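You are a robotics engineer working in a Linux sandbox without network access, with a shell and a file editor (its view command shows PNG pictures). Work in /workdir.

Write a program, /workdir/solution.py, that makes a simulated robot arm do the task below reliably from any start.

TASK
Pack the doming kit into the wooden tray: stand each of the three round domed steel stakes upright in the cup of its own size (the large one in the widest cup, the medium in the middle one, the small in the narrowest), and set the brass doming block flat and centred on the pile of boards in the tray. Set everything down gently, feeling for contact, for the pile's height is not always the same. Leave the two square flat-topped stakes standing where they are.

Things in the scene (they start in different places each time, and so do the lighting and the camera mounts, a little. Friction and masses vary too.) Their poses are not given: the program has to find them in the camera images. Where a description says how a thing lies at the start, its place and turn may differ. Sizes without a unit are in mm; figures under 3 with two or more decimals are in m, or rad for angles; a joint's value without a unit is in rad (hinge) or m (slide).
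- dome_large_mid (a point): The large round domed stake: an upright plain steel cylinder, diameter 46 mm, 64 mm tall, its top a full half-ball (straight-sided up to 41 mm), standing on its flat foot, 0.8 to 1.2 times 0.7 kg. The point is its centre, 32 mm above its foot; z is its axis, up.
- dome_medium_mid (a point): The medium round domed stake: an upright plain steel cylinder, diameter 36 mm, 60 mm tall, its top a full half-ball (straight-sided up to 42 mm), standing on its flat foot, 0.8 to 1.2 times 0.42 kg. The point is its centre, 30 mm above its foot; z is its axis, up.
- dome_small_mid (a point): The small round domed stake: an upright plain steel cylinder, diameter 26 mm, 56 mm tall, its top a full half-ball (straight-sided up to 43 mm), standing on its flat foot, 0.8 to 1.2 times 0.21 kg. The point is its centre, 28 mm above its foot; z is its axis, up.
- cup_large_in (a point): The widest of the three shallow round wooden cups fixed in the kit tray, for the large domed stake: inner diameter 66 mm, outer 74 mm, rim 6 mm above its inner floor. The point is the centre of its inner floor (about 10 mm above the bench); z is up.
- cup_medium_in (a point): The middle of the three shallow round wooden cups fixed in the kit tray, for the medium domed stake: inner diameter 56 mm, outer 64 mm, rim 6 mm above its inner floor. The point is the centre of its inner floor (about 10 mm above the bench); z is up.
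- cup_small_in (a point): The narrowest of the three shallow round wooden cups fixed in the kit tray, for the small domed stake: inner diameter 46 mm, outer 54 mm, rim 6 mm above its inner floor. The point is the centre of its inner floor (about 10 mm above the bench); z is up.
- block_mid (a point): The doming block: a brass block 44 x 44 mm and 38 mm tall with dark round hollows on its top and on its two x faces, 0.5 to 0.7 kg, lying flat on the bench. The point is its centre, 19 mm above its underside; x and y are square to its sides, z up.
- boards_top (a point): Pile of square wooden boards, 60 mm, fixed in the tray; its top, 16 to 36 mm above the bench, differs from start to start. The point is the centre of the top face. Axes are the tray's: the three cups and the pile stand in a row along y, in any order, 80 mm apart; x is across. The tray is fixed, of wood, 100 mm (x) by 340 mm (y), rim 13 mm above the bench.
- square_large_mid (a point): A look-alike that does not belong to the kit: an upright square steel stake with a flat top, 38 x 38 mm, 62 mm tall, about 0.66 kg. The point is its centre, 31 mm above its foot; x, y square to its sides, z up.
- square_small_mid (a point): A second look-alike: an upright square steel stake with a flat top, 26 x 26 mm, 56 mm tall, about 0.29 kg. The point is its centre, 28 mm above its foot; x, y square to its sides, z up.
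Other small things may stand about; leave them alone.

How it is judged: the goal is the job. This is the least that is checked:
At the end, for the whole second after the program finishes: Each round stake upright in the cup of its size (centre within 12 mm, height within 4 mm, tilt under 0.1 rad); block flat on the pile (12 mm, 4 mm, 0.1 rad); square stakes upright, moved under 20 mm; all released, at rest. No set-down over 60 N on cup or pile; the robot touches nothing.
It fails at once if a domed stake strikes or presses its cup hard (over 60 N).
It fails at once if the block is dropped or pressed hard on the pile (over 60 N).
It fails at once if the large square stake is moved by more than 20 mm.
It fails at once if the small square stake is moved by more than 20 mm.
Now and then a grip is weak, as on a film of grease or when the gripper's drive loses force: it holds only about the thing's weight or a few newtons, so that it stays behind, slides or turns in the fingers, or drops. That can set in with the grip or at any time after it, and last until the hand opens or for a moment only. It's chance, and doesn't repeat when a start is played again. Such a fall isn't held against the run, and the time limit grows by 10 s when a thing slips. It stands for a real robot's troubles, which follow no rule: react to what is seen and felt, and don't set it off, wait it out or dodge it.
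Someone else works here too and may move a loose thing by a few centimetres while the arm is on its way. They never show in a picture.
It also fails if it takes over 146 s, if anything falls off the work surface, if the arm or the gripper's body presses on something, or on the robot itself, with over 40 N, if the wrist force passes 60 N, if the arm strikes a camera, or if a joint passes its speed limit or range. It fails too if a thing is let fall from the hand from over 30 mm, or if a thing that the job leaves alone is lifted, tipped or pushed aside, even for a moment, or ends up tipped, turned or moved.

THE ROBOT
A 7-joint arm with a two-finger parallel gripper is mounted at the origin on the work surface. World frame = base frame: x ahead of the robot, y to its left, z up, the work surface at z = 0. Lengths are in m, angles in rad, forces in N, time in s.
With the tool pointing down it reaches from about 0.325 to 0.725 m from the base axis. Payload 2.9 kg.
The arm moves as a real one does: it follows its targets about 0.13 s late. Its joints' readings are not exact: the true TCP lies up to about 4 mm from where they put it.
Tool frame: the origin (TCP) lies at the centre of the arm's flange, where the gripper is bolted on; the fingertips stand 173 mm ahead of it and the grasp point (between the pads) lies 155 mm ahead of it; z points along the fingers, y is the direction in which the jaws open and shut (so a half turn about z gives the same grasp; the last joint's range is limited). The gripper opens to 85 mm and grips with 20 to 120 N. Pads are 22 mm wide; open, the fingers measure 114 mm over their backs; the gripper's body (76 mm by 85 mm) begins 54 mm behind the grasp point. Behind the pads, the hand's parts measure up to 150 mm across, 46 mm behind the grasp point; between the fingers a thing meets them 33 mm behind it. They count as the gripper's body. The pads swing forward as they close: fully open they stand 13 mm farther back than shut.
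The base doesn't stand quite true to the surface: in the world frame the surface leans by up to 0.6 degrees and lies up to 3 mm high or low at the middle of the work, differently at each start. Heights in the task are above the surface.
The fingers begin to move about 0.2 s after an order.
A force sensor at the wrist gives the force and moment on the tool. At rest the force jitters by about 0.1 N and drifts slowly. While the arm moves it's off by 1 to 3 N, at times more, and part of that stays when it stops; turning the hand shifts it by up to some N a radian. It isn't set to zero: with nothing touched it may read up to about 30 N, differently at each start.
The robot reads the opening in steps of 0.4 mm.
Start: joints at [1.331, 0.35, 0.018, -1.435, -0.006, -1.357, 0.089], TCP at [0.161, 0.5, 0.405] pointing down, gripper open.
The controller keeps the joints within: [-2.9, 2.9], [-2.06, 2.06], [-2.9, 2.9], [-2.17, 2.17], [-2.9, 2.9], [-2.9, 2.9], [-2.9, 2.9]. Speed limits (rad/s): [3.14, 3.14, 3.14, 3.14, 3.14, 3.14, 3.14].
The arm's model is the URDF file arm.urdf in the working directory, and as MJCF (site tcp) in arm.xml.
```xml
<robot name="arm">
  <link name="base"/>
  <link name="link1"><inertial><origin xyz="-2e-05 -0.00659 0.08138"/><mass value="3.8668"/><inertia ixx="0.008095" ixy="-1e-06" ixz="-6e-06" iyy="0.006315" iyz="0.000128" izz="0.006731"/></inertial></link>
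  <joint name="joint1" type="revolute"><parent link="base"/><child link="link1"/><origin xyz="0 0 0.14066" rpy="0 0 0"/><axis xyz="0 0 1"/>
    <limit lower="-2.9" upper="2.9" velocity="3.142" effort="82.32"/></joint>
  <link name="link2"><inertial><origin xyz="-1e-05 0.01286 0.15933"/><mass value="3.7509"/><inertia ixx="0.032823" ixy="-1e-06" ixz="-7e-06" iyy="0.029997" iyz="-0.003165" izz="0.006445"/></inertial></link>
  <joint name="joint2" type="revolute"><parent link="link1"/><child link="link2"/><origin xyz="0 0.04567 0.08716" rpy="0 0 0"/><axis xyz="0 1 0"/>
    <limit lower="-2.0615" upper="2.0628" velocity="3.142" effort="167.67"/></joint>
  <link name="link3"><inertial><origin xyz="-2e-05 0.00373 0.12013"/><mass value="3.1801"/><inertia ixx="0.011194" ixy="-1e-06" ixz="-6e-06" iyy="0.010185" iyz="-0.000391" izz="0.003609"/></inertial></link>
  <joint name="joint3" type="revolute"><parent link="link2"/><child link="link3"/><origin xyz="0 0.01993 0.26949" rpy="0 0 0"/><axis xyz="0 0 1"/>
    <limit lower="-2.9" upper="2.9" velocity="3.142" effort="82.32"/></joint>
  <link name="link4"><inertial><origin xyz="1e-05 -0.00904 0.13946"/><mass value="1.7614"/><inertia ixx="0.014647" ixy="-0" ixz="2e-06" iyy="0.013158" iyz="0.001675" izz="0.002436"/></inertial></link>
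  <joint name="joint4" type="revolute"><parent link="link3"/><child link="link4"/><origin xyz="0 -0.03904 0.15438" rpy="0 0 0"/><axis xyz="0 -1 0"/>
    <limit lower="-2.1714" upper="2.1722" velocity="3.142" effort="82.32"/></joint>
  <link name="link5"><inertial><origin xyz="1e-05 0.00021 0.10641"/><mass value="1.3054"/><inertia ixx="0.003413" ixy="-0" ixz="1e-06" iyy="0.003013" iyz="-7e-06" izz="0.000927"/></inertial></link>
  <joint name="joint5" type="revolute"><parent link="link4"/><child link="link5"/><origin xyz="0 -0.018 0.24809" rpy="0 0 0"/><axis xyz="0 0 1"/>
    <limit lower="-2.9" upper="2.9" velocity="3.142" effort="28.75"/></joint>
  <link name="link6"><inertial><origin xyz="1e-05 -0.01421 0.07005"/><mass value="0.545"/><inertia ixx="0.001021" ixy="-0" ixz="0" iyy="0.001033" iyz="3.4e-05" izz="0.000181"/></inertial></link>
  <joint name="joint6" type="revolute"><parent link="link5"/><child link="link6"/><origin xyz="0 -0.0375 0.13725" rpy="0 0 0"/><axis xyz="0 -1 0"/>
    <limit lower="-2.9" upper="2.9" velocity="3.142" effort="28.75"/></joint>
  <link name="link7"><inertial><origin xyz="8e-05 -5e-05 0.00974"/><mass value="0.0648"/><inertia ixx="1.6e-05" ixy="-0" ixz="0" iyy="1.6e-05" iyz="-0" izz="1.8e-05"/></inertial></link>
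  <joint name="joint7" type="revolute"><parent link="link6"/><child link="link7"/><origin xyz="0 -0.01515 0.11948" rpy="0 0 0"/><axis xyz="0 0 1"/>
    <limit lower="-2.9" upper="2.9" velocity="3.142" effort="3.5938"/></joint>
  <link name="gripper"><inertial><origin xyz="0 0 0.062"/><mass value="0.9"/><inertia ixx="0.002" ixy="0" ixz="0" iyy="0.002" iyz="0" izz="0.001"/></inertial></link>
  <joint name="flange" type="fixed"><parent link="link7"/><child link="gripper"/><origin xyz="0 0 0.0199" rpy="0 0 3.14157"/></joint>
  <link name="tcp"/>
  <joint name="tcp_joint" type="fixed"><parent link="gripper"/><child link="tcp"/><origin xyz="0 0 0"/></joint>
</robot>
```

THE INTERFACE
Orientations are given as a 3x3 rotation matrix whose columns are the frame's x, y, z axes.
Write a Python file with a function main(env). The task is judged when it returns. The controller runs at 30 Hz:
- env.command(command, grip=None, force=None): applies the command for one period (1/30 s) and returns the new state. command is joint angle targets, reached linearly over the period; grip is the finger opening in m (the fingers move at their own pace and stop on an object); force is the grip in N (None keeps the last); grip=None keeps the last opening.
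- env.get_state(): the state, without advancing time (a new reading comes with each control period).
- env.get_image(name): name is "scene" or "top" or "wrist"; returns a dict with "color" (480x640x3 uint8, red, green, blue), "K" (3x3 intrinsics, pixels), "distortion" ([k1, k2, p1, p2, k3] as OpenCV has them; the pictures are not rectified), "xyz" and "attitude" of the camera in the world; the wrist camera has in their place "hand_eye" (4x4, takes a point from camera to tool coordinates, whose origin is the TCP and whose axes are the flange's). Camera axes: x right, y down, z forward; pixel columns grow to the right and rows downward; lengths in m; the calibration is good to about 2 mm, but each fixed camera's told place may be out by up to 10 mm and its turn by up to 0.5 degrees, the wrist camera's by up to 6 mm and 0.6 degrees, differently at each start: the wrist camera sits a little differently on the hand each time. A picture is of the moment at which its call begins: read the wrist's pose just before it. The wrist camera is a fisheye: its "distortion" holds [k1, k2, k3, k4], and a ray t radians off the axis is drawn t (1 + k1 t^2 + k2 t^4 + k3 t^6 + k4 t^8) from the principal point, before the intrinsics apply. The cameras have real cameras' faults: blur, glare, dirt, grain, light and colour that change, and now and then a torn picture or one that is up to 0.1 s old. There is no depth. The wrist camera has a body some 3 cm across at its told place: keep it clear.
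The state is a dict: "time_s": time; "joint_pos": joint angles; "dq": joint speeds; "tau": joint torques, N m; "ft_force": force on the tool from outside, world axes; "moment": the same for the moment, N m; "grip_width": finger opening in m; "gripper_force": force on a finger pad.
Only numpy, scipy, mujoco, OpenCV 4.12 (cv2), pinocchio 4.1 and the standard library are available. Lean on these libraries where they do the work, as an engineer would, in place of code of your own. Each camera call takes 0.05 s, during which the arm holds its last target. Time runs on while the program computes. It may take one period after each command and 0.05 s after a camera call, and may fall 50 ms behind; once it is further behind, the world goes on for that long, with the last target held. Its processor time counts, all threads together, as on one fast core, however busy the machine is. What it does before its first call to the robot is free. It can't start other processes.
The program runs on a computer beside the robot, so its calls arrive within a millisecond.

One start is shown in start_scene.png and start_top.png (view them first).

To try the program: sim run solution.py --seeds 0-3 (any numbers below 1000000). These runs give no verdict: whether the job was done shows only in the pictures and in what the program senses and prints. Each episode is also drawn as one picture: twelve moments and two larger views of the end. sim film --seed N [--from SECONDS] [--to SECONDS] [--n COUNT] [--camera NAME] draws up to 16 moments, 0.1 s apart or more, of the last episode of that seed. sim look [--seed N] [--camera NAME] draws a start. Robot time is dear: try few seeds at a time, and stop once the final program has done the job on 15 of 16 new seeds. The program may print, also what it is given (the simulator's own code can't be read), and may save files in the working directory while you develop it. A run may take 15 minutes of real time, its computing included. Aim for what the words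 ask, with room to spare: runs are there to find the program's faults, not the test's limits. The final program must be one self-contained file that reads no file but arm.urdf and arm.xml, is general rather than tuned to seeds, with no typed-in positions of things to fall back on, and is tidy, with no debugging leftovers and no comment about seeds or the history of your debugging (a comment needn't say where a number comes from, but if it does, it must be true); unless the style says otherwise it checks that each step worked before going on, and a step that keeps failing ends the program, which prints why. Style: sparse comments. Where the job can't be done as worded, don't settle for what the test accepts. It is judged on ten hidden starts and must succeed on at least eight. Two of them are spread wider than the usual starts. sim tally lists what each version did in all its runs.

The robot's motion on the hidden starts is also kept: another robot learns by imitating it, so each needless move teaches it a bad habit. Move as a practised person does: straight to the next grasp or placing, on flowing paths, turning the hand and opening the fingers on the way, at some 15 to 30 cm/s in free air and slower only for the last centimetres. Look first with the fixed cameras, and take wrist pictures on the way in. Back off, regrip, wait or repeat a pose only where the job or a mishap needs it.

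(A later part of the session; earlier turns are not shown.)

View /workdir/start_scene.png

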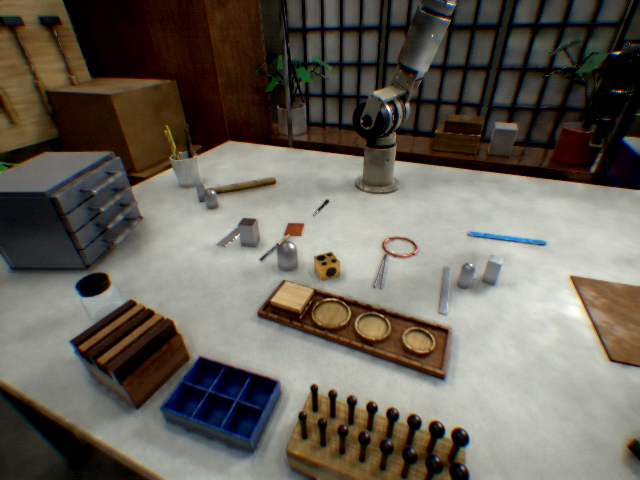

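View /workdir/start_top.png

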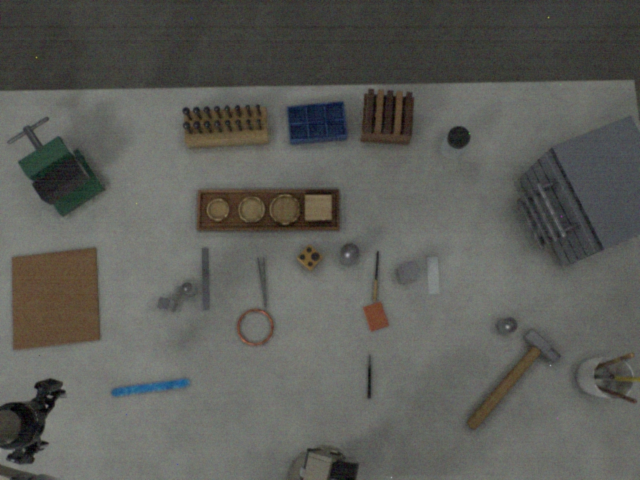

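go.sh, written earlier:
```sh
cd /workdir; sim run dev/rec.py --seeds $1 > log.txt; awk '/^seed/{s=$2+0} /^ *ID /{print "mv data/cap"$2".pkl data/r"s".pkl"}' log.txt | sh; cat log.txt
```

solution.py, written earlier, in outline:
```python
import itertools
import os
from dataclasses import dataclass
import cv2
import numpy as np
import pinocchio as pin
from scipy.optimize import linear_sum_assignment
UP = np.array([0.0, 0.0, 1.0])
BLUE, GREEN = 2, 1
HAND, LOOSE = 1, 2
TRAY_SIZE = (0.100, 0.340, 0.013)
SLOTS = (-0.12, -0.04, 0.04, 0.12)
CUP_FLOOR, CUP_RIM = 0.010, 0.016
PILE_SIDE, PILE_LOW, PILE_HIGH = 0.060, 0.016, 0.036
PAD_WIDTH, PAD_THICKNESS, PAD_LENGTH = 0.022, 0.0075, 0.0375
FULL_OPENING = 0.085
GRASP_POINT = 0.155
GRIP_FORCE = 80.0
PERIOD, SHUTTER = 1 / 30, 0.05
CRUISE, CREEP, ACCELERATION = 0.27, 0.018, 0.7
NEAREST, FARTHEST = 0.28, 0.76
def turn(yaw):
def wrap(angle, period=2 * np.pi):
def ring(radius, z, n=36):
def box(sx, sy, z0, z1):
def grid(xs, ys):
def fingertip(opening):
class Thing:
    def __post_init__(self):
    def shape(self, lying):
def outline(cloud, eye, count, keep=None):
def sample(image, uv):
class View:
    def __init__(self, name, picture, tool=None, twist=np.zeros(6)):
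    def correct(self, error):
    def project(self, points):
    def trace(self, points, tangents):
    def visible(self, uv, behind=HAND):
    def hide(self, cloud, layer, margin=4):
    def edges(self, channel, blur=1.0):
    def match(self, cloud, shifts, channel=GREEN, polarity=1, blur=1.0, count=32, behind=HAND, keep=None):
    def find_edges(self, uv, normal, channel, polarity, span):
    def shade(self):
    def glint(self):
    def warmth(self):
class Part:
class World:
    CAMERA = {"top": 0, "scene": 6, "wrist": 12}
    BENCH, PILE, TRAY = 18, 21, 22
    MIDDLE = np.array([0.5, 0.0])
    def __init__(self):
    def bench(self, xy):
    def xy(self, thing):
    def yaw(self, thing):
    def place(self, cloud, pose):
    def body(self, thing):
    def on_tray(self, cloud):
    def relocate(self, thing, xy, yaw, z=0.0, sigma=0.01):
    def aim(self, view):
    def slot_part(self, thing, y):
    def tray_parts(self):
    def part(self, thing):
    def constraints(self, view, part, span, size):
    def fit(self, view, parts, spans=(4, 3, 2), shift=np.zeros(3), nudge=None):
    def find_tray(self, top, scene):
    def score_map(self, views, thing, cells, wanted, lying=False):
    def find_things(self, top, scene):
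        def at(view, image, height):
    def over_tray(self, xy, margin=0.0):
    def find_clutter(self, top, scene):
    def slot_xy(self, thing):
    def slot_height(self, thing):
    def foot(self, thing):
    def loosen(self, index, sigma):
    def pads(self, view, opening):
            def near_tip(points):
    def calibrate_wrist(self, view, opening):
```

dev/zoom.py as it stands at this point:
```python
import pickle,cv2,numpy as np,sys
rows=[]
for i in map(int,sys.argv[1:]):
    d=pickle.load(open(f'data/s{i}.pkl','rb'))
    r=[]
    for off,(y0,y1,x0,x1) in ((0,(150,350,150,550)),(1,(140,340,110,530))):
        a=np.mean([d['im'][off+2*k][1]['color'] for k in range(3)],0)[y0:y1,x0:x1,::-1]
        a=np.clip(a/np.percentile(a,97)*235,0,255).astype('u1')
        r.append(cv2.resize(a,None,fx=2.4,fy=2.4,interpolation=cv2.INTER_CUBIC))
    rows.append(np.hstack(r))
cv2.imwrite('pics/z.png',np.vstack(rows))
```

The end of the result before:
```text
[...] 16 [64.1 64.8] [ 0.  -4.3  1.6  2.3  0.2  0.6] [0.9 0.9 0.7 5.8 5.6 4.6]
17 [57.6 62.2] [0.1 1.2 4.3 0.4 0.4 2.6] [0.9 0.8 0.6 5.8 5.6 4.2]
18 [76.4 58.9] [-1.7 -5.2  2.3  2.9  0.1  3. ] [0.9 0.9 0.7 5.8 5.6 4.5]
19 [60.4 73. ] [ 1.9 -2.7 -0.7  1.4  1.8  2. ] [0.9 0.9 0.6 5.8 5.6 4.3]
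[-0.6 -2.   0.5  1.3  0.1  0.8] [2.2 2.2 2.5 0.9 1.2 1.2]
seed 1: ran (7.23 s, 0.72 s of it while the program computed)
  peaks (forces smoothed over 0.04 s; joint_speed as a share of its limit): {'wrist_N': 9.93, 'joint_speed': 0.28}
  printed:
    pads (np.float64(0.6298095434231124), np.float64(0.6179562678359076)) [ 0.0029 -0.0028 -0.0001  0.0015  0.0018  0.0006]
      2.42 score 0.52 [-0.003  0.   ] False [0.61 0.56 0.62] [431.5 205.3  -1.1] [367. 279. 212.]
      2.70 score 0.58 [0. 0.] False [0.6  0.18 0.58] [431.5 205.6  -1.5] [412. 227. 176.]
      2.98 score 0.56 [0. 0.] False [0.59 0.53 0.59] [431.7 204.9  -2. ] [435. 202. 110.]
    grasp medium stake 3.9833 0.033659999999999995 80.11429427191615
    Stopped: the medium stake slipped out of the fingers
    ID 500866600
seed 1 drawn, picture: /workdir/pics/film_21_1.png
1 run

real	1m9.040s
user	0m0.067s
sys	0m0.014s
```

```bash
cd /workdir; cat > dev/tr.py <<'E'
import sys,pickle; sys.path.insert(0,'.')
from solution import *
np.set_printoptions(precision=1,suppress=True,linewidth=200)
log=pickle.load(open(f'data/r{sys.argv[1]}.pkl','rb')); t0,t1=map(float,sys.argv[2:4]); st=int(sys.argv[4]) if len(sys.argv)>4 else 1
arm=Arm(); g=lambda q:(lambda T:(T.translation+.155*T.rotation[:,2])*1000)(arm.tool(q)); t=0
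for k,e in enumerate(log):
    if e[0]=='c':
        s=e[3]; t=s['time_s']
        if t0<=t<=t1 and k%st==0: print('%.3f'%t,g(e[1]),g(s['joint_pos']),'F',s['ft_force'],'M',s['moment']*100,'grip %.0f %.1f %.0f'%(e[2]*1000,s['grip_width']*1000,s['gripper_force']))
    elif e[0]=='i' and t0<=t<=t1: print('  picture',e[1])
E
cat > dev/ims.py <<'E'
import sys,pickle,cv2,numpy as np
log=pickle.load(open(f'data/r{sys.argv[1]}.pkl','rb')); t0,t1=map(float,sys.argv[2:4]); out=[]; t=0
for e in log:
    if e[0]!='i': t=e[-1]['time_s']
    elif t0<=t<=t1:
        c=e[2]['color']; a=(255*(c[...,::-1]/np.percentile(c,97)).clip(0,1)**.8).astype('u1').copy(); cv2.putText(a,'%.2f'%t,(5,20),0,.7,(0,255,255),2); out.append(a)
out=out[:12]
while len(out)%3: out.append(out[0]*0)
cv2.imwrite('pics/z.png',np.vstack([np.hstack(out[i:i+3]) for i in range(0,len(out),3)]))
E
python dev/tr.py 1 0 5; python dev/ims.py 1 2 9
```

View /workdir/pics/z.png

```text
  picture top
  picture top
  picture scene
  picture scene
  picture wrist
1.000 [157.2 501.  249.3] [156.7 501.6 249.5] F [  2.7 -16.9  -7.7] M [-19.4   6.2 -19.8] grip 85 85.5 0
1.033 [158.2 499.9 248.9] [156.7 501.6 249.5] F [  2.8 -16.9  -7.8] M [-19.    5.6 -19.4] grip 85 85.5 0
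1.067 [159.8 498.2 248.4] [156.5 501.7 249.5] F [  2.8 -16.9  -8. ] M [-19.3   5.2 -19.8] grip 85 85.5 0
1.100 [161.9 496.  247.8] [156.2 501.7 249.7] F [  2.2 -16.8  -8.3] M [-17.7   8.8 -19.8] grip 85 85.5 0
1.133 [164.5 493.2 247. ] [156.3 501.9 250.2] F [  1.1 -16.6  -8.4] M [-17.2  17.2 -19.4] grip 85 85.5 0
1.167 [167.6 489.9 246.2] [157.5 501.8 250.7] F [  2.1 -15.   -7.8] M [ -4.7   7.8 -19.6] grip 66 85.5 0
1.200 [171.3 485.9 245.2] [159.2 500.  250.5] F [  2.  -16.2  -7.5] M [-15.1  10.9 -19.5] grip 66 85.1 0
1.233 [175.4 481.5 244.2] [161.7 497.4 249.7] F [  1.8 -16.   -7.6] M [-14.8  11.8 -19.5] grip 66 85.1 0
1.267 [180.2 476.4 243.2] [165.  494.  248.7] F [  2.3 -16.   -7.5] M [-15.3  10.5 -18.9] grip 66 85.1 0
1.300 [185.4 470.8 242.1] [168.7 490.  247.6] F [  2.  -16.3  -6.8] M [-15.6   9.2 -19.2] grip 66 85.1 0
1.333 [191.2 464.6 241. ] [172.8 485.5 246.4] F [  2.8 -16.4  -7.3] M [-15.9   9.1 -20. ] grip 66 85.1 0
1.367 [197.3 458.1 240. ] [177.4 480.5 245.2] F [  2.7 -16.1  -7.2] M [-16.3   9.7 -20.1] grip 66 81.6 0
1.400 [203.4 451.5 239. ] [182.6 475.1 244.1] F [  2.9 -16.2  -8.2] M [-16.7   9.3 -19.9] grip 66 77.2 0
1.433 [209.5 445.  238.2] [188.1 469.3 243.1] F [  3.9 -15.7  -8.9] M [-16.6   8.6 -19.4] grip 66 72.9 0
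1.467 [215.6 438.5 237.3] [194.  463.2 242.1] F [  2.9 -16.   -8.6] M [-18.    7.7 -19.9] grip 66 68.1 0
1.500 [221.7 432.  236.5] [200.1 456.9 241.2] F [  2.6 -16.8  -8.1] M [-18.3   7.3 -19.7] grip 66 66.1 0
1.533 [227.8 425.4 235.8] [206.2 450.5 240.4] F [  2.3 -16.3  -7.7] M [-19.2   6.7 -19.7] grip 66 66.1 0
1.567 [233.9 418.9 235. ] [212.4 444.  239.6] F [  2.5 -16.4  -8.2] M [-18.9   6.8 -20. ] grip 66 66.1 0
1.600 [240.  412.4 234.3] [218.5 437.5 238.8] F [  2.1 -15.7  -8.8] M [-18.7   7.1 -20.2] grip 66 66.1 0
1.633 [246.1 405.9 233.6] [224.7 431.  238. ] F [  2.2 -16.1  -8.5] M [-18.7   6.8 -19.6] grip 66 66.1 0
1.667 [252.2 399.3 232.9] [230.8 424.5 237.3] F [  1.7 -16.   -8. ] M [-18.8   7.4 -20.8] grip 66 66.1 0
1.700 [258.3 392.8 232.2] [236.9 417.9 236.6] F [  2.  -17.3  -8.2] M [-18.7   7.1 -20.2] grip 66 66.1 0
1.733 [264.4 386.3 231.5] [243.1 411.4 235.9] F [  2.5 -16.5  -8.2] M [-18.8   7.4 -20.1] grip 66 66.1 0
1.767 [270.4 379.8 230.7] [249.2 404.9 235.2] F [  2.  -16.4  -7.7] M [-19.1   7.4 -20.5] grip 66 66.1 0
1.800 [276.5 373.3 229.9] [255.3 398.3 234.5] F [  2.  -16.2  -6.9] M [-18.5   7.1 -20. ] grip 66 66.1 0
1.833 [282.6 366.8 229.1] [261.4 391.8 233.7] F [  2.7 -16.5  -6.6] M [-19.2   7.  -20.8] grip 66 66.1 0
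1.867 [288.7 360.3 228.2] [267.5 385.3 233. ] F [  2.4 -16.6  -5.9] M [-19.    7.2 -21.3] grip 66 66.1 0
1.900 [294.7 353.8 227.2] [273.7 378.8 232.2] F [  2.9 -16.6  -7. ] M [-18.    7.9 -21.5] grip 66 66.1 0
1.933 [300.8 347.3 226.2] [279.8 372.2 231.4] F [  3.6 -16.4  -8.1] M [-18.8   7.  -21.4] grip 66 66.1 0
1.967 [306.8 340.8 225.1] [285.8 365.7 230.5] F [  2.5 -15.9  -7.5] M [-18.5   7.6 -21.1] grip 66 66.1 0
2.000 [312.9 334.4 224. ] [291.9 359.2 229.6] F [  2.7 -16.7  -8.2] M [-17.5   6.8 -21.5] grip 66 66.1 0
2.033 [318.9 327.9 222.7] [298.  352.7 228.6] F [  2.6 -16.4  -7.8] M [-18.    7.1 -21.1] grip 66 66.1 0
2.067 [324.9 321.5 221.3] [304.1 346.3 227.6] F [  2.4 -16.7  -7.8] M [-18.7   7.9 -21.7] grip 66 66.1 0
2.100 [330.9 315.1 219.8] [310.1 339.8 226.5] F [  2.6 -16.7  -7.8] M [-18.4   7.8 -21.5] grip 66 66.1 0
2.133 [336.9 308.7 218.1] [316.2 333.3 225.2] F [  1.7 -15.8  -8. ] M [-18.2   7.9 -21.5] grip 66 66.1 0
2.167 [342.8 302.3 216.3] [322.2 326.9 223.9] F [  3.3 -16.3  -8.6] M [-18.4   7.8 -21.8] grip 66 66.1 0
2.200 [348.8 295.9 214.3] [328.2 320.4 222.7] F [  3.3 -16.2  -8.9] M [-18.3   8.4 -22.2] grip 66 66.1 0
2.233 [354.7 289.6 212.2] [334.2 314.  221.7] F [  4.  -16.5  -8.3] M [-17.6   7.9 -22.5] grip 66 66.1 0
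2.267 [360.5 283.4 209.8] [340.2 307.6 220.7] F [  3.4 -16.9  -7.4] M [-18.4   7.6 -21.8] grip 66 66.1 0
2.300 [366.3 277.1 207.2] [346.2 301.2 219.7] F [  3.4 -16.6  -7.1] M [-18.4   9.2 -22. ] grip 66 66.1 0
2.333 [372.1 271.  204.3] [352.1 294.8 218.1] F [  2.7 -17.1  -7. ] M [-18.1   8.7 -22.5] grip 66 66.1 0
2.367 [382.  260.4 198.5] [358.  288.5 216. ] F [  3.1 -16.7  -7.2] M [-18.1   8.5 -22.8] grip 66 66.1 0
  picture wrist
2.450 [391.  250.3 191.6] [373.3 271.7 208.9] F [  2.8 -17.5  -8.4] M [-15.9   6.3 -22.9] grip 66 66.1 0
2.483 [396.  244.7 187.1] [379.3 264.6 206.3] F [  3.2 -17.   -7.8] M [-18.4   7.9 -23.3] grip 66 66.1 0
2.517 [400.8 239.3 182.1] [385.2 257.6 203.3] F [  2.6 -17.1  -5.7] M [-20.2   6.9 -23.6] grip 66 66.1 0
2.550 [405.5 234.2 176.7] [390.5 251.4 199.3] F [  2.9 -17.2  -8.1] M [-21.5   6.7 -23.6] grip 66 66.1 0
2.583 [409.9 229.3 170.8] [395.4 245.9 194.9] F [  2.8 -16.   -7.7] M [-15.    9.5 -23.5] grip 66 66.1 0
2.617 [414.  224.8 164.4] [400.3 240.4 190.1] F [  3.1 -16.7  -6.3] M [-16.7   9.  -23.6] grip 66 66.1 0
2.650 [420.3 217.8 152. ] [405.1 235.  185. ] F [  2.8 -17.   -6.6] M [-18.8   9.  -23.5] grip 66 66.1 0
  picture wrist
2.733 [425.3 212.4 138.1] [416.8 222.4 168.8] F [  2.6 -17.   -9. ] M [-14.2   7.3 -23.4] grip 66 66.1 0
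2.767 [427.5 210.  129.7] [421.  217.1 163.3] F [  2.6 -18.1  -6.4] M [-25.1   4.8 -23.7] grip 66 66.1 0
2.800 [429.2 208.2 121. ] [424.6 212.6 157. ] F [  2.6 -17.8  -5.1] M [-20.3   7.6 -24.5] grip 66 66.1 0
2.833 [430.5 206.8 112.2] [427.5 209.1 149. ] F [  3.4 -17.9  -7.1] M [-21.7   4.9 -24.1] grip 66 66.1 0
2.867 [431.3 206.  103.3] [429.7 206.8 140.6] F [  3.2 -17.3  -7.8] M [-23.4   5.4 -24.8] grip 66 66.1 0
2.900 [431.6 205.5  94.5] [431.4 205.4 132. ] F [  2.5 -16.9  -7.5] M [-17.8   6.2 -24.5] grip 66 66.1 0
2.933 [431.7 205.5  81.8] [432.9 204.  123.3] F [  2.1 -17.1  -6.9] M [-17.1   9.  -24.2] grip 66 66.1 0
  picture wrist
3.017 [431.7 205.4  71. ] [435.1 201.5 101. ] F [  3.2 -17.3 -10.7] M [-16.8   5.  -25.3] grip 66 66.1 0
3.050 [431.7 205.3  65.4] [434.9 201.   94.6] F [  2.  -18.2  -8.3] M [-18.9  11.8 -24.3] grip 66 66.1 0
3.083 [431.7 205.2  60.6] [435.4 201.2  88.3] F [  2.7 -17.2  -7.8] M [-15.9   7.3 -24.5] grip 66 66.1 0
3.117 [431.7 205.2  56.5] [435.6 201.4  81.7] F [  3.4 -17.2  -8.2] M [-15.3   6.5 -24.8] grip 66 66.1 0
3.150 [431.7 205.2  53.1] [435.4 201.4  75.6] F [  2.7 -17.   -8. ] M [-16.9   9.5 -24.3] grip 66 66.1 0
3.183 [431.7 205.1  49.7] [435.3 201.4  70.3] F [  2.5 -17.2  -8.4] M [-17.6   9.6 -24.7] grip 66 66.1 0
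3.217 [431.7 205.1  46.3] [435.1 201.5  65.6] F [  2.9 -16.9  -8.5] M [-16.5   9.5 -25. ] grip 66 66.1 0
3.250 [431.7 205.1  43. ] [435.1 201.6  61.4] F [  2.9 -16.6  -8.6] M [-17.   10.  -24.3] grip 66 66.1 0
3.283 [431.7 205.   40. ] [435.1 201.7  57.5] F [  2.8 -17.   -7.9] M [-18.7   8.8 -24.4] grip 66 66.1 0
3.317 [431.7 205.   37.9] [435.1 201.9  53.6] F [  2.5 -17.1  -8. ] M [-16.9   7.8 -24.2] grip 66 66.1 0
3.350 [431.7 205.   36.3] [434.8 202.1  49.8] F [  2.1 -17.6  -8.3] M [-17.2   8.8 -24.6] grip 66 66.1 0
3.383 [431.7 205.   35.3] [434.4 202.4  46.3] F [  2.5 -17.6  -8.4] M [-16.3   8.8 -24.5] grip 66 66.1 0
3.417 [431.7 205.   34.7] [434.  202.7  43.4] F [  3.  -16.9  -7.8] M [-16.8  10.4 -24.2] grip 66 66.1 0
3.450 [431.7 205.   34.3] [433.6 203.   41. ] F [  2.4 -16.9  -7.9] M [-16.1   9.1 -24.3] grip 66 66.1 0
3.483 [431.7 205.   34.1] [433.3 203.3  39.1] F [  2.8 -16.9  -8.3] M [-16.    9.2 -24.3] grip 66 66.1 0
3.517 [431.7 205.   34.1] [433.  203.6  37.7] F [  2.1 -16.9  -8.1] M [-16.3   8.8 -24.3] grip 0 66.1 0
3.550 [431.7 205.   34.1] [432.8 203.8  36.8] F [  2.7 -16.7  -8.3] M [-16.8   9.1 -24.4] grip 0 66.1 0
3.583 [431.7 205.   34.1] [432.6 204.1  36.1] F [  2.5 -17.   -8.4] M [-16.3   9.2 -23.8] grip 0 66.1 0
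3.617 [431.7 205.   34.1] [432.5 204.3  35.6] F [  2.8 -17.   -8.2] M [-16.7   9.1 -24.3] grip 0 66.1 0
3.650 [431.7 205.   34.1] [432.4 204.5  35.3] F [  2.6 -17.   -8.2] M [-16.2   9.  -24.6] grip 0 66.1 0
3.683 [431.7 205.   34.1] [432.3 204.6  35. ] F [  2.6 -17.   -8.1] M [-16.4   8.7 -24. ] grip 0 66.1 0
3.717 [431.7 205.   34.1] [432.2 204.8  34.9] F [  2.6 -17.1  -8.1] M [-16.    9.2 -24.5] grip 0 62.6 0
3.750 [431.7 205.   34.1] [432.  204.9  34.7] F [  2.9 -16.9  -8.1] M [-16.9   9.4 -24.8] grip 0 57.8 0
3.783 [431.7 205.   34.1] [431.9 205.1  34.6] F [  2.6 -16.9  -8. ] M [-17.4   9.2 -24.5] grip 0 53.1 0
3.817 [431.7 205.   34.1] [431.8 205.3  34.5] F [  2.8 -16.9  -8.2] M [-17.4   9.5 -25. ] grip 0 47.9 0
3.850 [431.7 205.   34.1] [431.7 205.4  34.4] F [  2.7 -16.8  -8.1] M [-16.7   9.6 -25.1] grip 0 42.8 0
3.883 [431.7 205.   34.1] [431.6 205.6  34.4] F [  2.6 -17.   -8. ] M [-16.7   9.2 -25.1] grip 0 38.0 0
3.917 [431.7 205.   34.1] [431.9 205.6  34.9] F [  0.3 -17.6  -2.6] M [-29.9  54.7 -23.8] grip 0 33.7 81
3.950 [431.7 205.   34.1] [432.1 205.8  34.8] F [  3.2 -17.4   4.1] M [-31.4  14.5 -25. ] grip 0 33.7 80
3.983 [431.7 205.   34.1] [432.1 205.7  34.8] F [  2.8 -16.7  -0.5] M [ -4.9   8.2 -24.3] grip 0 33.7 80
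4.017 [431.7 205.   34.9] [432.1 205.7  34.8] F [  3.1 -16.9   3.8] M [-13.4  14.1 -25.3] grip 0 33.7 80
4.050 [431.7 205.   36.4] [432.1 205.7  34.8] F [  2.7 -16.9   1.9] M [-12.1  17.2 -24.3] grip 0 33.7 80
4.083 [431.7 205.   38.8] [431.9 205.8  34.6] F [  3.2 -17.5  -0.9] M [-20.3   3.4 -25.3] grip 0 33.7 80
4.117 [431.7 205.   41.9] [431.9 205.8  34.6] F [  3.1 -17.5  -1.4] M [-20.5  11.9 -24.2] grip 0 33.7 80
4.150 [431.7 205.   45.8] [431.9 205.8  34.4] F [  3.3 -17.3  -7.8] M [-17.5   6.1 -30. ] grip 0 35.2 26
4.183 [431.7 205.   50.4] [431.  205.4  34.9] F [  3.4 -16.6  -9.4] M [ -8.8   5.3 -24.5] grip 0 35.2 8
4.217 [431.8 204.9  55.9] [429.7 204.5  36.7] F [  2.7 -17.5  -9.4] M [-18.3   6.6 -25.1] grip 0 35.2 7
4.250 [432.6 204.4  61.3] [428.7 203.7  39.7] F [  2.6 -18.2  -9.7] M [-21.5   4.7 -27.8] grip 0 35.2 6
4.283 [434.3 203.3  66.8] [428.2 203.2  43.8] F [  2.6 -17.3  -9.4] M [-21.    7.5 -24. ] grip 0 35.2 5
4.317 [437.3 201.4  72.2] [428.2 203.   48.7] F [  2.7 -17.   -9. ] M [-10.5  15.2 -24.6] grip 0 35.2 8
4.350 [441.4 198.8  77.6] [428.5 203.1  53.9] F [  1.7 -17.3  -8.4] M [-13.7  24.3 -23.9] grip 0 34.8 9
4.383 [446.7 195.5  82.7] [429.4 203.8  59.1] F [  1.5 -16.8  -8.1] M [-13.5  24.8 -24.5] grip 0 34.5 9
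4.417 [453.  191.5  87.4] [431.1 204.7  64.5] F [ -2.  -13.   -4.2] M [ 42.4  89.1 -24.5] grip 0 32.1 8
4.450 [459.7 187.2  91.5] [434.9 203.4  70.2] F [ -1.2 -14.5  -4.9] M [ 10.5  48.4 -23.9] grip 0 26.9 2
Traceback (most recent call last):
  File "/workdir/dev/tr.py", line 9, in <module>
    if t0<=t<=t1 and k%st==0: print('%.3f'%t,g(e[1]),g(s['joint_pos']),'F',s['ft_force'],'M',s['moment']*100,'grip %.0f %.1f %.0f'%(e[2]*1000,s['grip_width']*1000,s['gripper_force']))
                                                                                                                                    ~~~~^~~~~
TypeError: unsupported operand type(s) for *: 'NoneType' and 'int'
```

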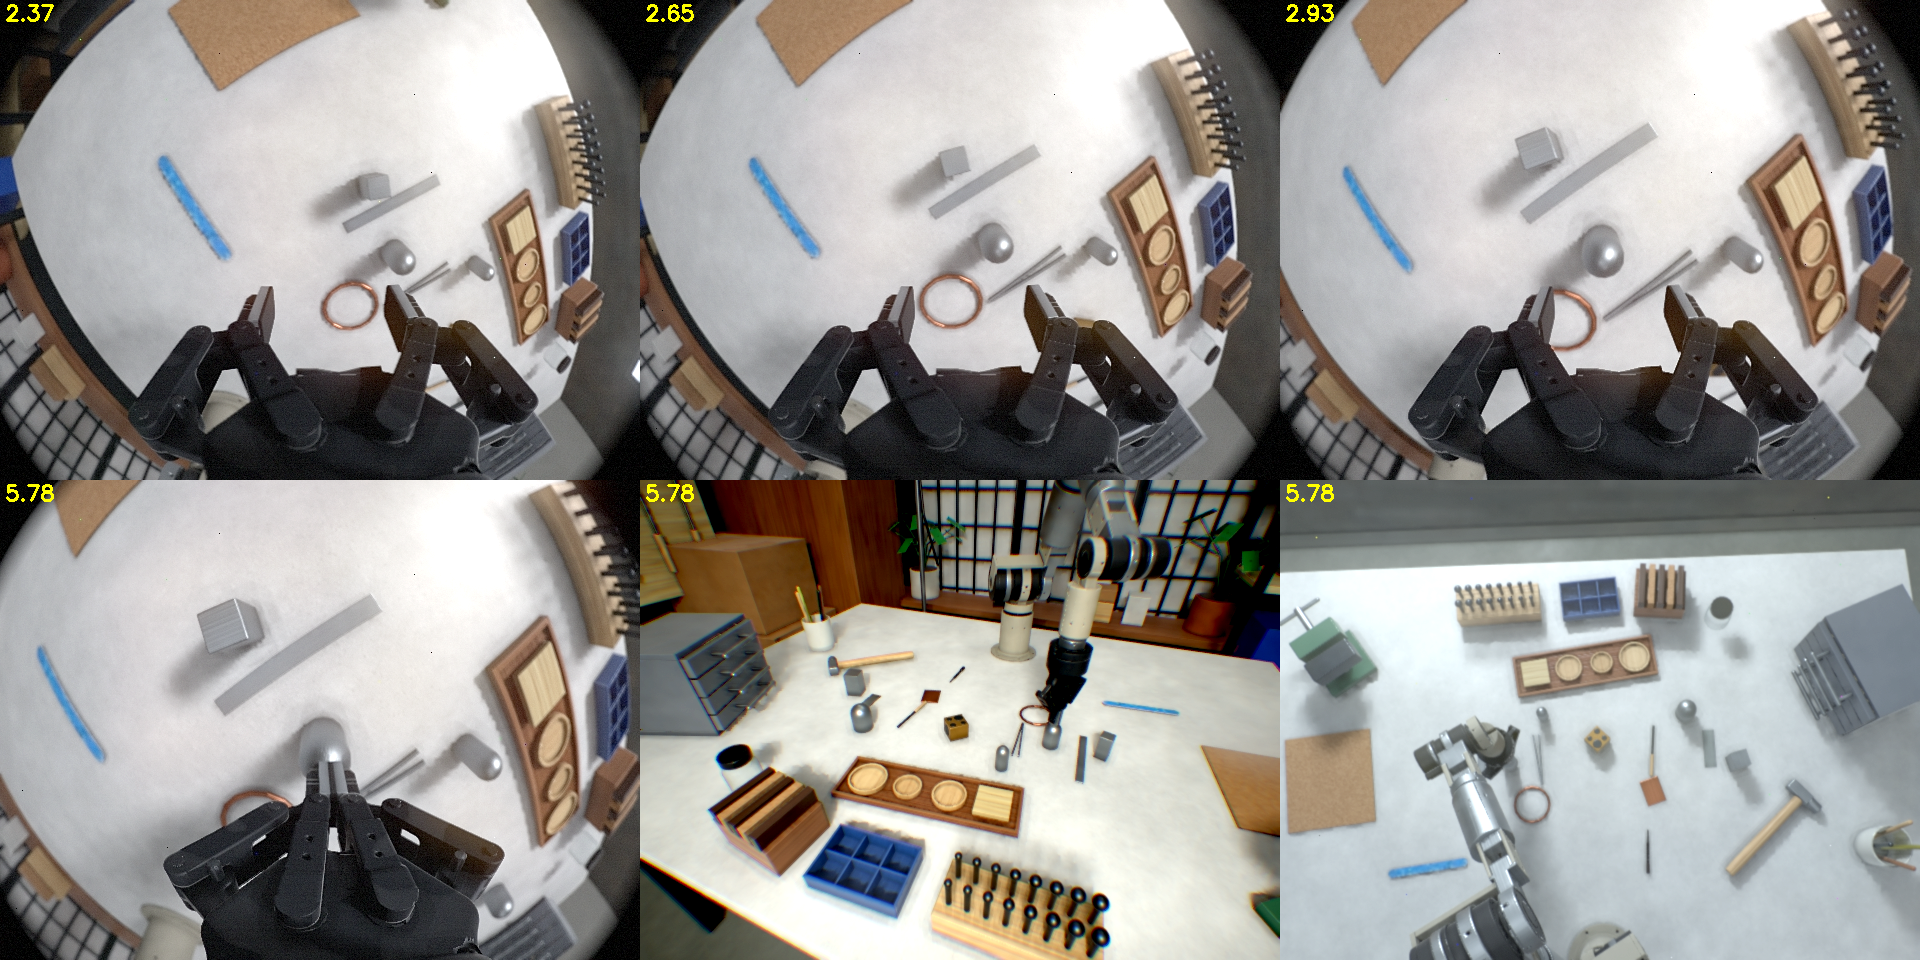

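```bash
cd /workdir; sed -i 's/(e\[2\]\*1000,/((e[2] or 0)*1000,/' dev/tr.py; cat > dev/lag.py <<'E'
import sys,pickle,numpy as np
np.set_printoptions(precision=4,suppress=True,linewidth=200)
for r in sys.argv[1:]:
    log=pickle.load(open(f'data/r{r}.pkl','rb')); c=[e for e in log if e[0]=='c' and e[2] is not None]
    t=np.array([e[3]['time_s'] for e in c]); U=np.array([e[1] for e in c]); Q=np.array([e[3]['joint_pos'] for e in c]); D=np.array([e[3]['dq'] for e in c])
    tt=np.c_[t-1/30+1e-6,t].ravel(); UU=np.stack([np.vstack([U[:1],U[:-1]]),U],1).reshape(-1,7); o=np.argsort(tt,kind='stable')
    print('seed',r)
    for j in range(7):
        best=[]
        for d in np.arange(0,.16,.005):
            u=np.interp(t-d,tt[o],UU[o,j]); A=np.c_[D[:,j],np.tanh(D[:,j]/.02),np.gradient(D[:,j],t),np.ones(len(t))]
            k=np.linalg.lstsq(A,u-Q[:,j],rcond=None)[0]; best.append((np.std(u-Q[:,j]-A@k),d,*k))
        b=np.array(min(best)); print(j+1,b,'total %.3f'%(b[1]+b[2]),'vmax %.2f'%np.abs(D[:,j]).max())
E
python dev/lag.py 1
```

```text
seed 1
1 [ 0.0027  0.14   -0.0118 -0.0028  0.0024  0.0008] total 0.128 vmax 0.59
2 [ 0.0024  0.14   -0.0006  0.0013  0.0003  0.0025] total 0.139 vmax 0.36
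3 [ 0.0015  0.155  -0.0159  0.0007  0.0013  0.0006] total 0.139 vmax 0.15
4 [ 0.0012  0.14   -0.0194  0.003   0.0002 -0.0002] total 0.121 vmax 0.39
5 [ 0.0013  0.155  -0.0883  0.005   0.0011  0.0017] total 0.067 vmax 0.06
6 [ 0.0024  0.06    0.0676 -0.0005  0.0003  0.0006] total 0.128 vmax 0.63
7 [ 0.0038  0.11   -0.0012  0.0024  0.0005  0.0012] total 0.109 vmax 0.41
```

```bash
cd /workdir; time sh dev/go.sh 2-4
```

```text
seed 2: ran (25.86 s, 0.79 s of it while the program computed)
  peaks (forces smoothed over 0.04 s; joint_speed as a share of its limit): {'wrist_N': 9.95, 'joint_speed': 0.27}; upsets: ['dome_large was moved 19 mm at 13.9 s']
  printed:
    pads (np.float64(0.7668565402835178), np.float64(0.6320713851799044)) [-0.0017 -0.0047 -0.0024  0.002  -0.0002  0.0012]
      1.79 score 0.54 [-0.003 -0.003] False [0.63 0.08 0.03] [351.  416.2   3. ] [269. 455. 221.]
      2.08 score 0.58 [0.003 0.   ] False [0.59 0.47 0.64] [353.  416.2   2.4] [331. 426. 181.]
      2.36 score 0.60 [0. 0.] False [0.65 0.08 0.59] [353.1 415.7   1.9] [357. 414. 112.]
    grasp medium stake 3.3583 0.033659999999999995 80.0522129010642
      4.97 tray [0. 0.] [0.59 0.   0.   0.68 0.  ] [622.2  62.7  44. ] [539. 174. 120.]
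      5.26 tray [0. 0.] [0.69 0.07 0.35 0.76 0.  ] [622.7  62.6  43.2] [586. 111. 109.]
      5.54 tray [0. 0.] [0.83 0.22 0.49 0.77 0.  ] [622.6  63.3  43. ] [619.  64.  82.]
    contact 6.21 [ 0.6  2.9  3.5  5.7 -0.1] [-30.1 -30.8 -30.3 -30.5 -30.4 -30.5 -30.5 -30.4 -30.2 -30.1 -30.5 -27.1
     -23.4 -21.6]
      7.66 score 0.57 [0. 0.] False [0.62 0.59 0.32] [393.7 225.9  -0.9] [516. 140. 143.]
      7.94 score 0.55 [0. 0.] False [0.58 0.71 0.72] [393.7 225.3  -1.3] [454. 182. 135.]
      8.22 score 0.59 [0. 0.] False [0.68 0.47 0.72] [393.5 224.6  -1.4] [403. 219. 108.]
    grasp small stake 9.2583 0.022968 80.51780340727419
      10.18 tray [0. 0.] [0.69 0.   0.64 0.  ] [632.8 141.5  43.1] [504. 188. 108.]
      10.46 tray [0. 0.] [0.65 0.   0.68 0.  ] [632.7 141.8  43.1] [577. 162. 104.]
      10.74 tray [0.    0.002] [0.66 0.   0.76 0.  ] [632.7 142.2  43.1] [627. 138.  76.]
    contact 11.47 [ 0.7  0.4  1.6  0.8 -0.4] [-28.  -28.1 -28.1 -27.7 -27.6 -28.1 -27.9 -27.6 -27.7 -27.6 -27.6 -28.
     -27.9 -27.6 -24.7 -21.7]
      13.39 score 0.61 [0.003 0.   ] False [0.72 0.63 0.58] [ 563.7 -255.1   -5.5] [ 587. -118.  131.]
      13.68 score 0.68 [0. 0.] False [0.69 0.57 0.62] [ 564.1 -254.8   -6. ] [ 570. -195.  117.]
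      13.96 score 0.71 [0. 0.] False [0.67 0.62 0.6 ] [ 564.3 -254.8   -6.2] [ 560. -254.   82.]
    grasp block 14.925 0.042768 86.50959134101868
      15.51 tray [0.002 0.002] [0.56 0.   0.64] [604.6 -97.4  48.7] [ 563. -236.   80.]
      15.79 tray [0.    0.006] [0.63 0.76 0.63] [604.2 -96.4  49.2] [ 590. -153.   98.]
      16.07 tray [0.    0.002] [0.84 0.77 0.41] [603.9 -95.5  49.7] [607. -98.  89.]
    contact 16.98 [ 0.3 -0.3 -1.2  0.1  0.6] [-32.9 -33.2 -32.9 -32.8 -32.8 -32.4 -32.5 -32.5 -32.7 -32.7 -32.6 -32.7
     -32.4 -32.7 -32.6 -32.6 -32.4 -32.  -28.  -23.1]
      18.56 score 0.44 [ 0.021 -0.006] True [0.62 0.78 0.47] [ 469.2 -401.3   -6.8] [ 519. -266.  138.]
      18.84 score 0.72 [0. 0.] False [0.73 0.78 0.49] [ 469.2 -401.5   -6.8] [ 489. -339.  133.]
      19.12 score 0.67 [0. 0.] False [0.69 0.65 0.65] [ 469.2 -402.2   -7. ] [ 465. -397.  107.]
    grasp large stake 20.1917 0.043559999999999995 82.98964977264404
      21.77 tray [0.    0.002] [0.78 0.73] [613.6 -16.1  45.4] [ 573. -123.  136.]
      22.06 tray [0.    0.002] [0.85 0.76] [613.5 -15.9  45.5] [599. -54. 126.]
      22.34 tray [0. 0.] [0.84 0.74] [613.2 -15.8  45.7] [615. -13.  94.]
    contact 23.27 [ 0.2 -0.1 -0.8  0.1  0.7] [-31.8 -32.2 -31.6 -31.3 -31.2 -31.4 -31.5 -31.5 -31.5 -31.5 -31.5 -31.4
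     -31.6 -31.5 -31.4 -31.  -31.4 -27.1 -25.7 -20.9]
    ID 250033268
seed 3: ran (26.82 s, 0.71 s of it while the program computed)
  peaks (forces smoothed over 0.04 s; joint_speed as a share of its limit): {'wrist_N': 10.68, 'joint_speed': 0.36}; upsets: ['dome_large was moved 25 mm at 1.9 s']
  printed:
    pads (np.float64(0.7430002680167848), np.float64(0.7467476604556813)) [-0.0011 -0.0016  0.0023  0.0014 -0.0005  0.0001]
      2.27 score 0.54 [-0.018  0.024] True [0.62 0.02 0.38] [503.6 433.1  -1.5] [423. 431. 204.]
      2.56 score 0.55 [0.003 0.   ] False [0.59 0.47 0.75] [506.2 432.4  -2.2] [480. 424. 169.]
      2.84 score 0.52 [0. 0.] False [0.6  0.31 0.69] [506.7 431.5  -2.9] [508. 427. 108.]
    grasp large stake 3.8417 0.043559999999999995 83.06680463254452
      5.72 tray [-0.002  0.006] [0.4  0.15 0.   0.44 0.  ] [670.4 -53.4  45.9] [628.  70. 122.]
      6.01 tray [ 0.002 -0.006] [0.35 0.   0.   0.78 0.04] [671.  -54.3  45.3] [653.  -0. 110.]
      6.29 tray [0.002 0.   ] [0.56 0.8  0.   0.32 0.08] [671.1 -52.4  44.8] [669. -52.  83.]
    contact 7.09 [0.7 2.2 1.5 5.8 1.9] [-5.9 -6.  -5.7 -5.7 -5.7 -5.6 -5.6 -5.6 -5.8 -5.8 -5.8 -5.9 -5.6 -5.5
     -1.7 -0.2  1.8  5.6]
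      8.04 score 0.57 [0.    0.003] False [0.63 0.64 0.51] [523.5 -15.6  -3.5] [664. -54. 109.]
      8.32 score 0.57 [0. 0.] False [0.6  0.41 0.59] [523.7 -15.4  -4.2] [600. -40. 128.]
      8.61 score 0.67 [0. 0.] False [0.71 0.78 0.48] [524.2 -15.6  -4.7] [537. -19. 108.]
    grasp medium stake 9.675 0.033659999999999995 81.38652772904607
      10.59 tray [0.    0.002] [0.82 0.28 0.77 0.57] [ 675.6 -212.9   41.5] [ 596. -109.  107.]
      10.88 tray [0.    0.002] [0.81 0.71 0.74 0.56] [ 675.6 -212.2   40.8] [ 642. -172.  102.]
      11.16 tray [0.    0.002] [0.74 0.73 0.   0.61] [ 675.6 -211.2   40.9] [ 670. -215.   72.]
    contact 11.93 [1.6 2.1 1.9 5.2 0.8] [-3.6 -3.5 -3.5 -3.3 -3.1 -3.1 -3.2 -3.3 -3.  -3.2 -3.  -3.3 -3.3  0.6
      0.8  3.2  6. ]
      13.78 score 0.15 [0.003 0.003] False 0 [ 344.1 -414.1   -5.7] [ 473. -339.  142.]
      14.06 score 0.35 [-0.006  0.   ] False [0.47 0.72 0.08] [ 338.7 -415.6   -5.6] [ 406. -380.  131.]
      14.34 score 0.56 [0.006 0.006] False [0.71 0.73 0.49] [ 345.7 -410.6   -6.4] [ 347. -415.  108.]
      14.62 score 0.66 [0. 0.] False [0.7  0.74 0.49] [ 345.3 -411.3   -7.1] [ 350. -410.   76.]
    grasp small stake 15.525 0.022968 80.76940533472225
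      17.61 tray [-0.002  0.002] [0.82 0.79 0.56] [668.7  29.9  42.3] [602. -64. 128.]
      17.89 tray [0. 0.] [0.81 0.79 0.08] [668.8  30.   42.5] [645.  -6. 116.]
      18.18 tray [0. 0.] [0.36 0.77 0.  ] [668.4  29.9  42.7] [668.  30.  89.]
    contact 18.94 [ 0.3 -0.   1.1 -0.2  0.1] [-1.4 -0.9 -0.9 -0.8 -0.7 -0.7 -0.8 -1.  -0.9 -0.8 -0.9 -0.7 -0.7 -0.6
      5.1]
      20.16 score 0.57 [-0.003  0.003] False [0.61 0.48 0.47] [531.9  84.2  -5.2] [622.  43. 115.]
      20.44 score 0.58 [0. 0.] False [0.58 0.77 0.4 ] [531.6  84.3  -5.1] [577.  63. 107.]
      20.73 score 0.68 [0. 0.] False [0.68 0.68 0.5 ] [531.6  84.   -5. ] [539.  82.  79.]
    grasp block 21.6917 0.042768 85.79837322235107
      22.84 tray [0. 0.] [0.69 0.32] [ 671.9 -131.6   55. ] [615. -41. 132.]
      23.12 tray [0. 0.] [0.8 0. ] [ 671.8 -131.7   55.1] [ 651. -101.  127.]
      23.41 tray [0.    0.002] [0.81 0.49] [ 672.2 -130.6   54.8] [ 669. -133.   98.]
    contact 24.31 [ 0.1 -1.   0.3  2.3  1.3] [-6.2 -5.9 -5.6 -5.2 -5.2 -5.1 -5.  -5.1 -5.  -5.1 -5.2 -5.1 -5.5 -5.2
     -5.4 -5.2 -3.4  2.1  3.5  6.3]
    ID 384751925
seed 4: ran (25.69 s, 0.69 s of it while the program computed)
  peaks (forces smoothed over 0.04 s; joint_speed as a share of its limit): {'wrist_N': 10.86, 'joint_speed': 0.37}
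  printed:
    pads (np.float64(0.618429653577522), np.float64(0.7193353899669451)) [-0.0009  0.0017 -0.004  -0.0007  0.0001  0.0008]
      2.79 score 0.66 [0. 0.] False [0.68 0.01 0.33] [562.4 174.6  -0. ] [479. 238. 201.]
      3.08 score 0.62 [0.003 0.   ] False [0.71 0.56 0.45] [564.7 174.2  -0.7] [533. 192. 167.]
      3.36 score 0.70 [0. 0.] False [0.71 0.56 0.6 ] [564.5 173.6  -1.2] [566. 171. 105.]
    grasp large stake 4.325 0.043559999999999995 84.95708906964865
      5.14 tray [0.004 0.002] [0.62 0.   0.   0.59 0.65] [681.7 -18.5  45.8] [609. 101. 107.]
      5.42 tray [0.002 0.   ] [0.73 0.35 0.04 0.77 0.63] [682.1 -18.5  45.8] [650.  32. 105.]
      5.71 tray [0. 0.] [0.78 0.57 0.   0.77 0.6 ] [682.5 -19.   45.9] [677. -14.  80.]
    contact 6.51 [ 0.2 -0.8  1.3 -0.1  1.1] [-15.2 -14.8 -14.7 -14.6 -14.5 -14.5 -14.7 -14.2 -14.  -14.1 -14.3 -14.4
     -14.3 -14.3  -8.2 -10.1  -6.5  -3.1]
      7.39 score 0.00 [-0.009  0.   ] False 0 [ 5.603e+02 -8.170e+01 -5.000e-01] [680. -20.  99.]
      7.67 score 0.00 [-0.009  0.   ] False 0 [ 5.603e+02 -8.170e+01 -5.000e-01] [635. -37. 127.]
      7.96 score 0.68 [0.003 0.   ] False [0.69 0.63 0.25] [563.9 -81.6  -1.2] [576. -75. 113.]
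      8.24 score 0.57 [0. 0.] False [0.73 0.59 0.7 ] [562.8 -82.3  -1.6] [564. -81.  94.]
      8.53 score 0.71 [0. 0.] False [0.73 0.6  0.65] [562.8 -82.7  -1.7] [564. -82.  73.]
    grasp small stake 9.3917 0.023364 79.40425512380898
      10.18 tray [0. 0.] [0.82 0.61 0.69 0.78] [691.9  60.3  45. ] [616. -26. 114.]
      10.46 tray [0.002 0.002] [0.81 0.04 0.75 0.42] [692.3  60.6  45.3] [666.  33. 116.]
      10.74 tray [0. 0.] [0.69 0.   0.69 0.47] [692.2  60.1  45.2] [690.  64.  88.]
    contact 11.68 [ 0.2 -0.3 -1.6  0.5  1.1] [-9.1 -9.  -8.7 -8.8 -8.5 -8.4 -8.5 -8.5 -8.3 -8.7 -8.6 -8.5 -8.7 -8.5
     -8.7 -8.8 -8.9 -9.  -5.7 -5.6 -1.4]
      12.96 score 0.62 [0.003 0.   ] False [0.78 0.3  0.03] [471.6  21.8  -1.2] [606.  45. 126.]
      13.24 score 0.68 [0. 0.] False [0.79 0.03 0.05] [471.8  21.6  -1.5] [537.  34. 118.]
      13.53 score 0.59 [-0.003  0.   ] False [0.75 0.06 0.4 ] [469.1  21.1  -1.5] [482.  26.  85.]
    grasp block 14.4917 0.042768 85.84377765655518
      15.47 tray [0.    0.002] [0.85 0.   0.66] [701.5 140.4  48.3] [588.  76. 111.]
      15.76 tray [0.01  0.004] [0.37 0.   0.52] [703.1 140.   48.5] [655. 110. 107.]
      16.04 tray [0.    0.002] [0.45 0.   0.78] [702.2 140.9  48.9] [698. 136.  78.]
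    contact 17.14 [ 1.4  0.2 -3.   0.2  0.4] [-12.  -11.9 -11.7 -11.6 -11.4 -11.1 -10.8 -11.1 -11.2 -11.4 -11.4 -11.3
     -11.2 -11.2 -11.4 -11.2 -11.1 -11.2 -11.3 -11.1 -11.1 -11.2  -4.1  -8.7
      -5.3  -2.2   0.6]
      18.79 score 0.00 [-0.009  0.   ] False 0 [ 4.244e+02 -6.050e+01 -2.000e-01] [543.  25. 143.]
      19.07 score 0.40 [0.003 0.   ] False [0.57 0.74 0.37] [ 4.276e+02 -6.130e+01 -4.000e-01] [484. -19. 135.]
      19.36 score 0.63 [0. 0.] False [0.68 0.77 0.3 ] [427.  -61.1  -0.9] [437. -58. 112.]
    grasp medium stake 20.4583 0.034055999999999996 80.03423634334467
      21.61 tray [ 0.012 -0.004] [0.69 0.72] [672.3 -96.9  45.4] [550. -76. 131.]
      21.89 tray [0.002 0.   ] [0.64 0.75] [671.7 -96.8  46. ] [623. -87. 116.]
      22.18 tray [0.002 0.   ] [0.34 0.71] [673.1 -97.5  45.8] [666. -97.  76.]
    contact 23.11 [ 0.9  0.2 -1.5  0.2 -1.7] [-10.8 -10.9 -10.7 -10.2 -10.3 -10.2 -10.4 -10.3 -10.4 -10.1 -10.1  -9.9
     -10.1 -10.2 -10.3 -10.1 -10.5 -10.2 -10.2 -10.   -7.4  -2.7]
    ID 2883513118
seed 2 drawn, picture: /workdir/pics/film_24_2.png
seed 3 drawn, picture: /workdir/pics/film_24_3.png
seed 4 drawn, picture: /workdir/pics/film_24_4.png
3 run

real	1m27.777s
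user	0m0.066s
sys	0m0.023s
```

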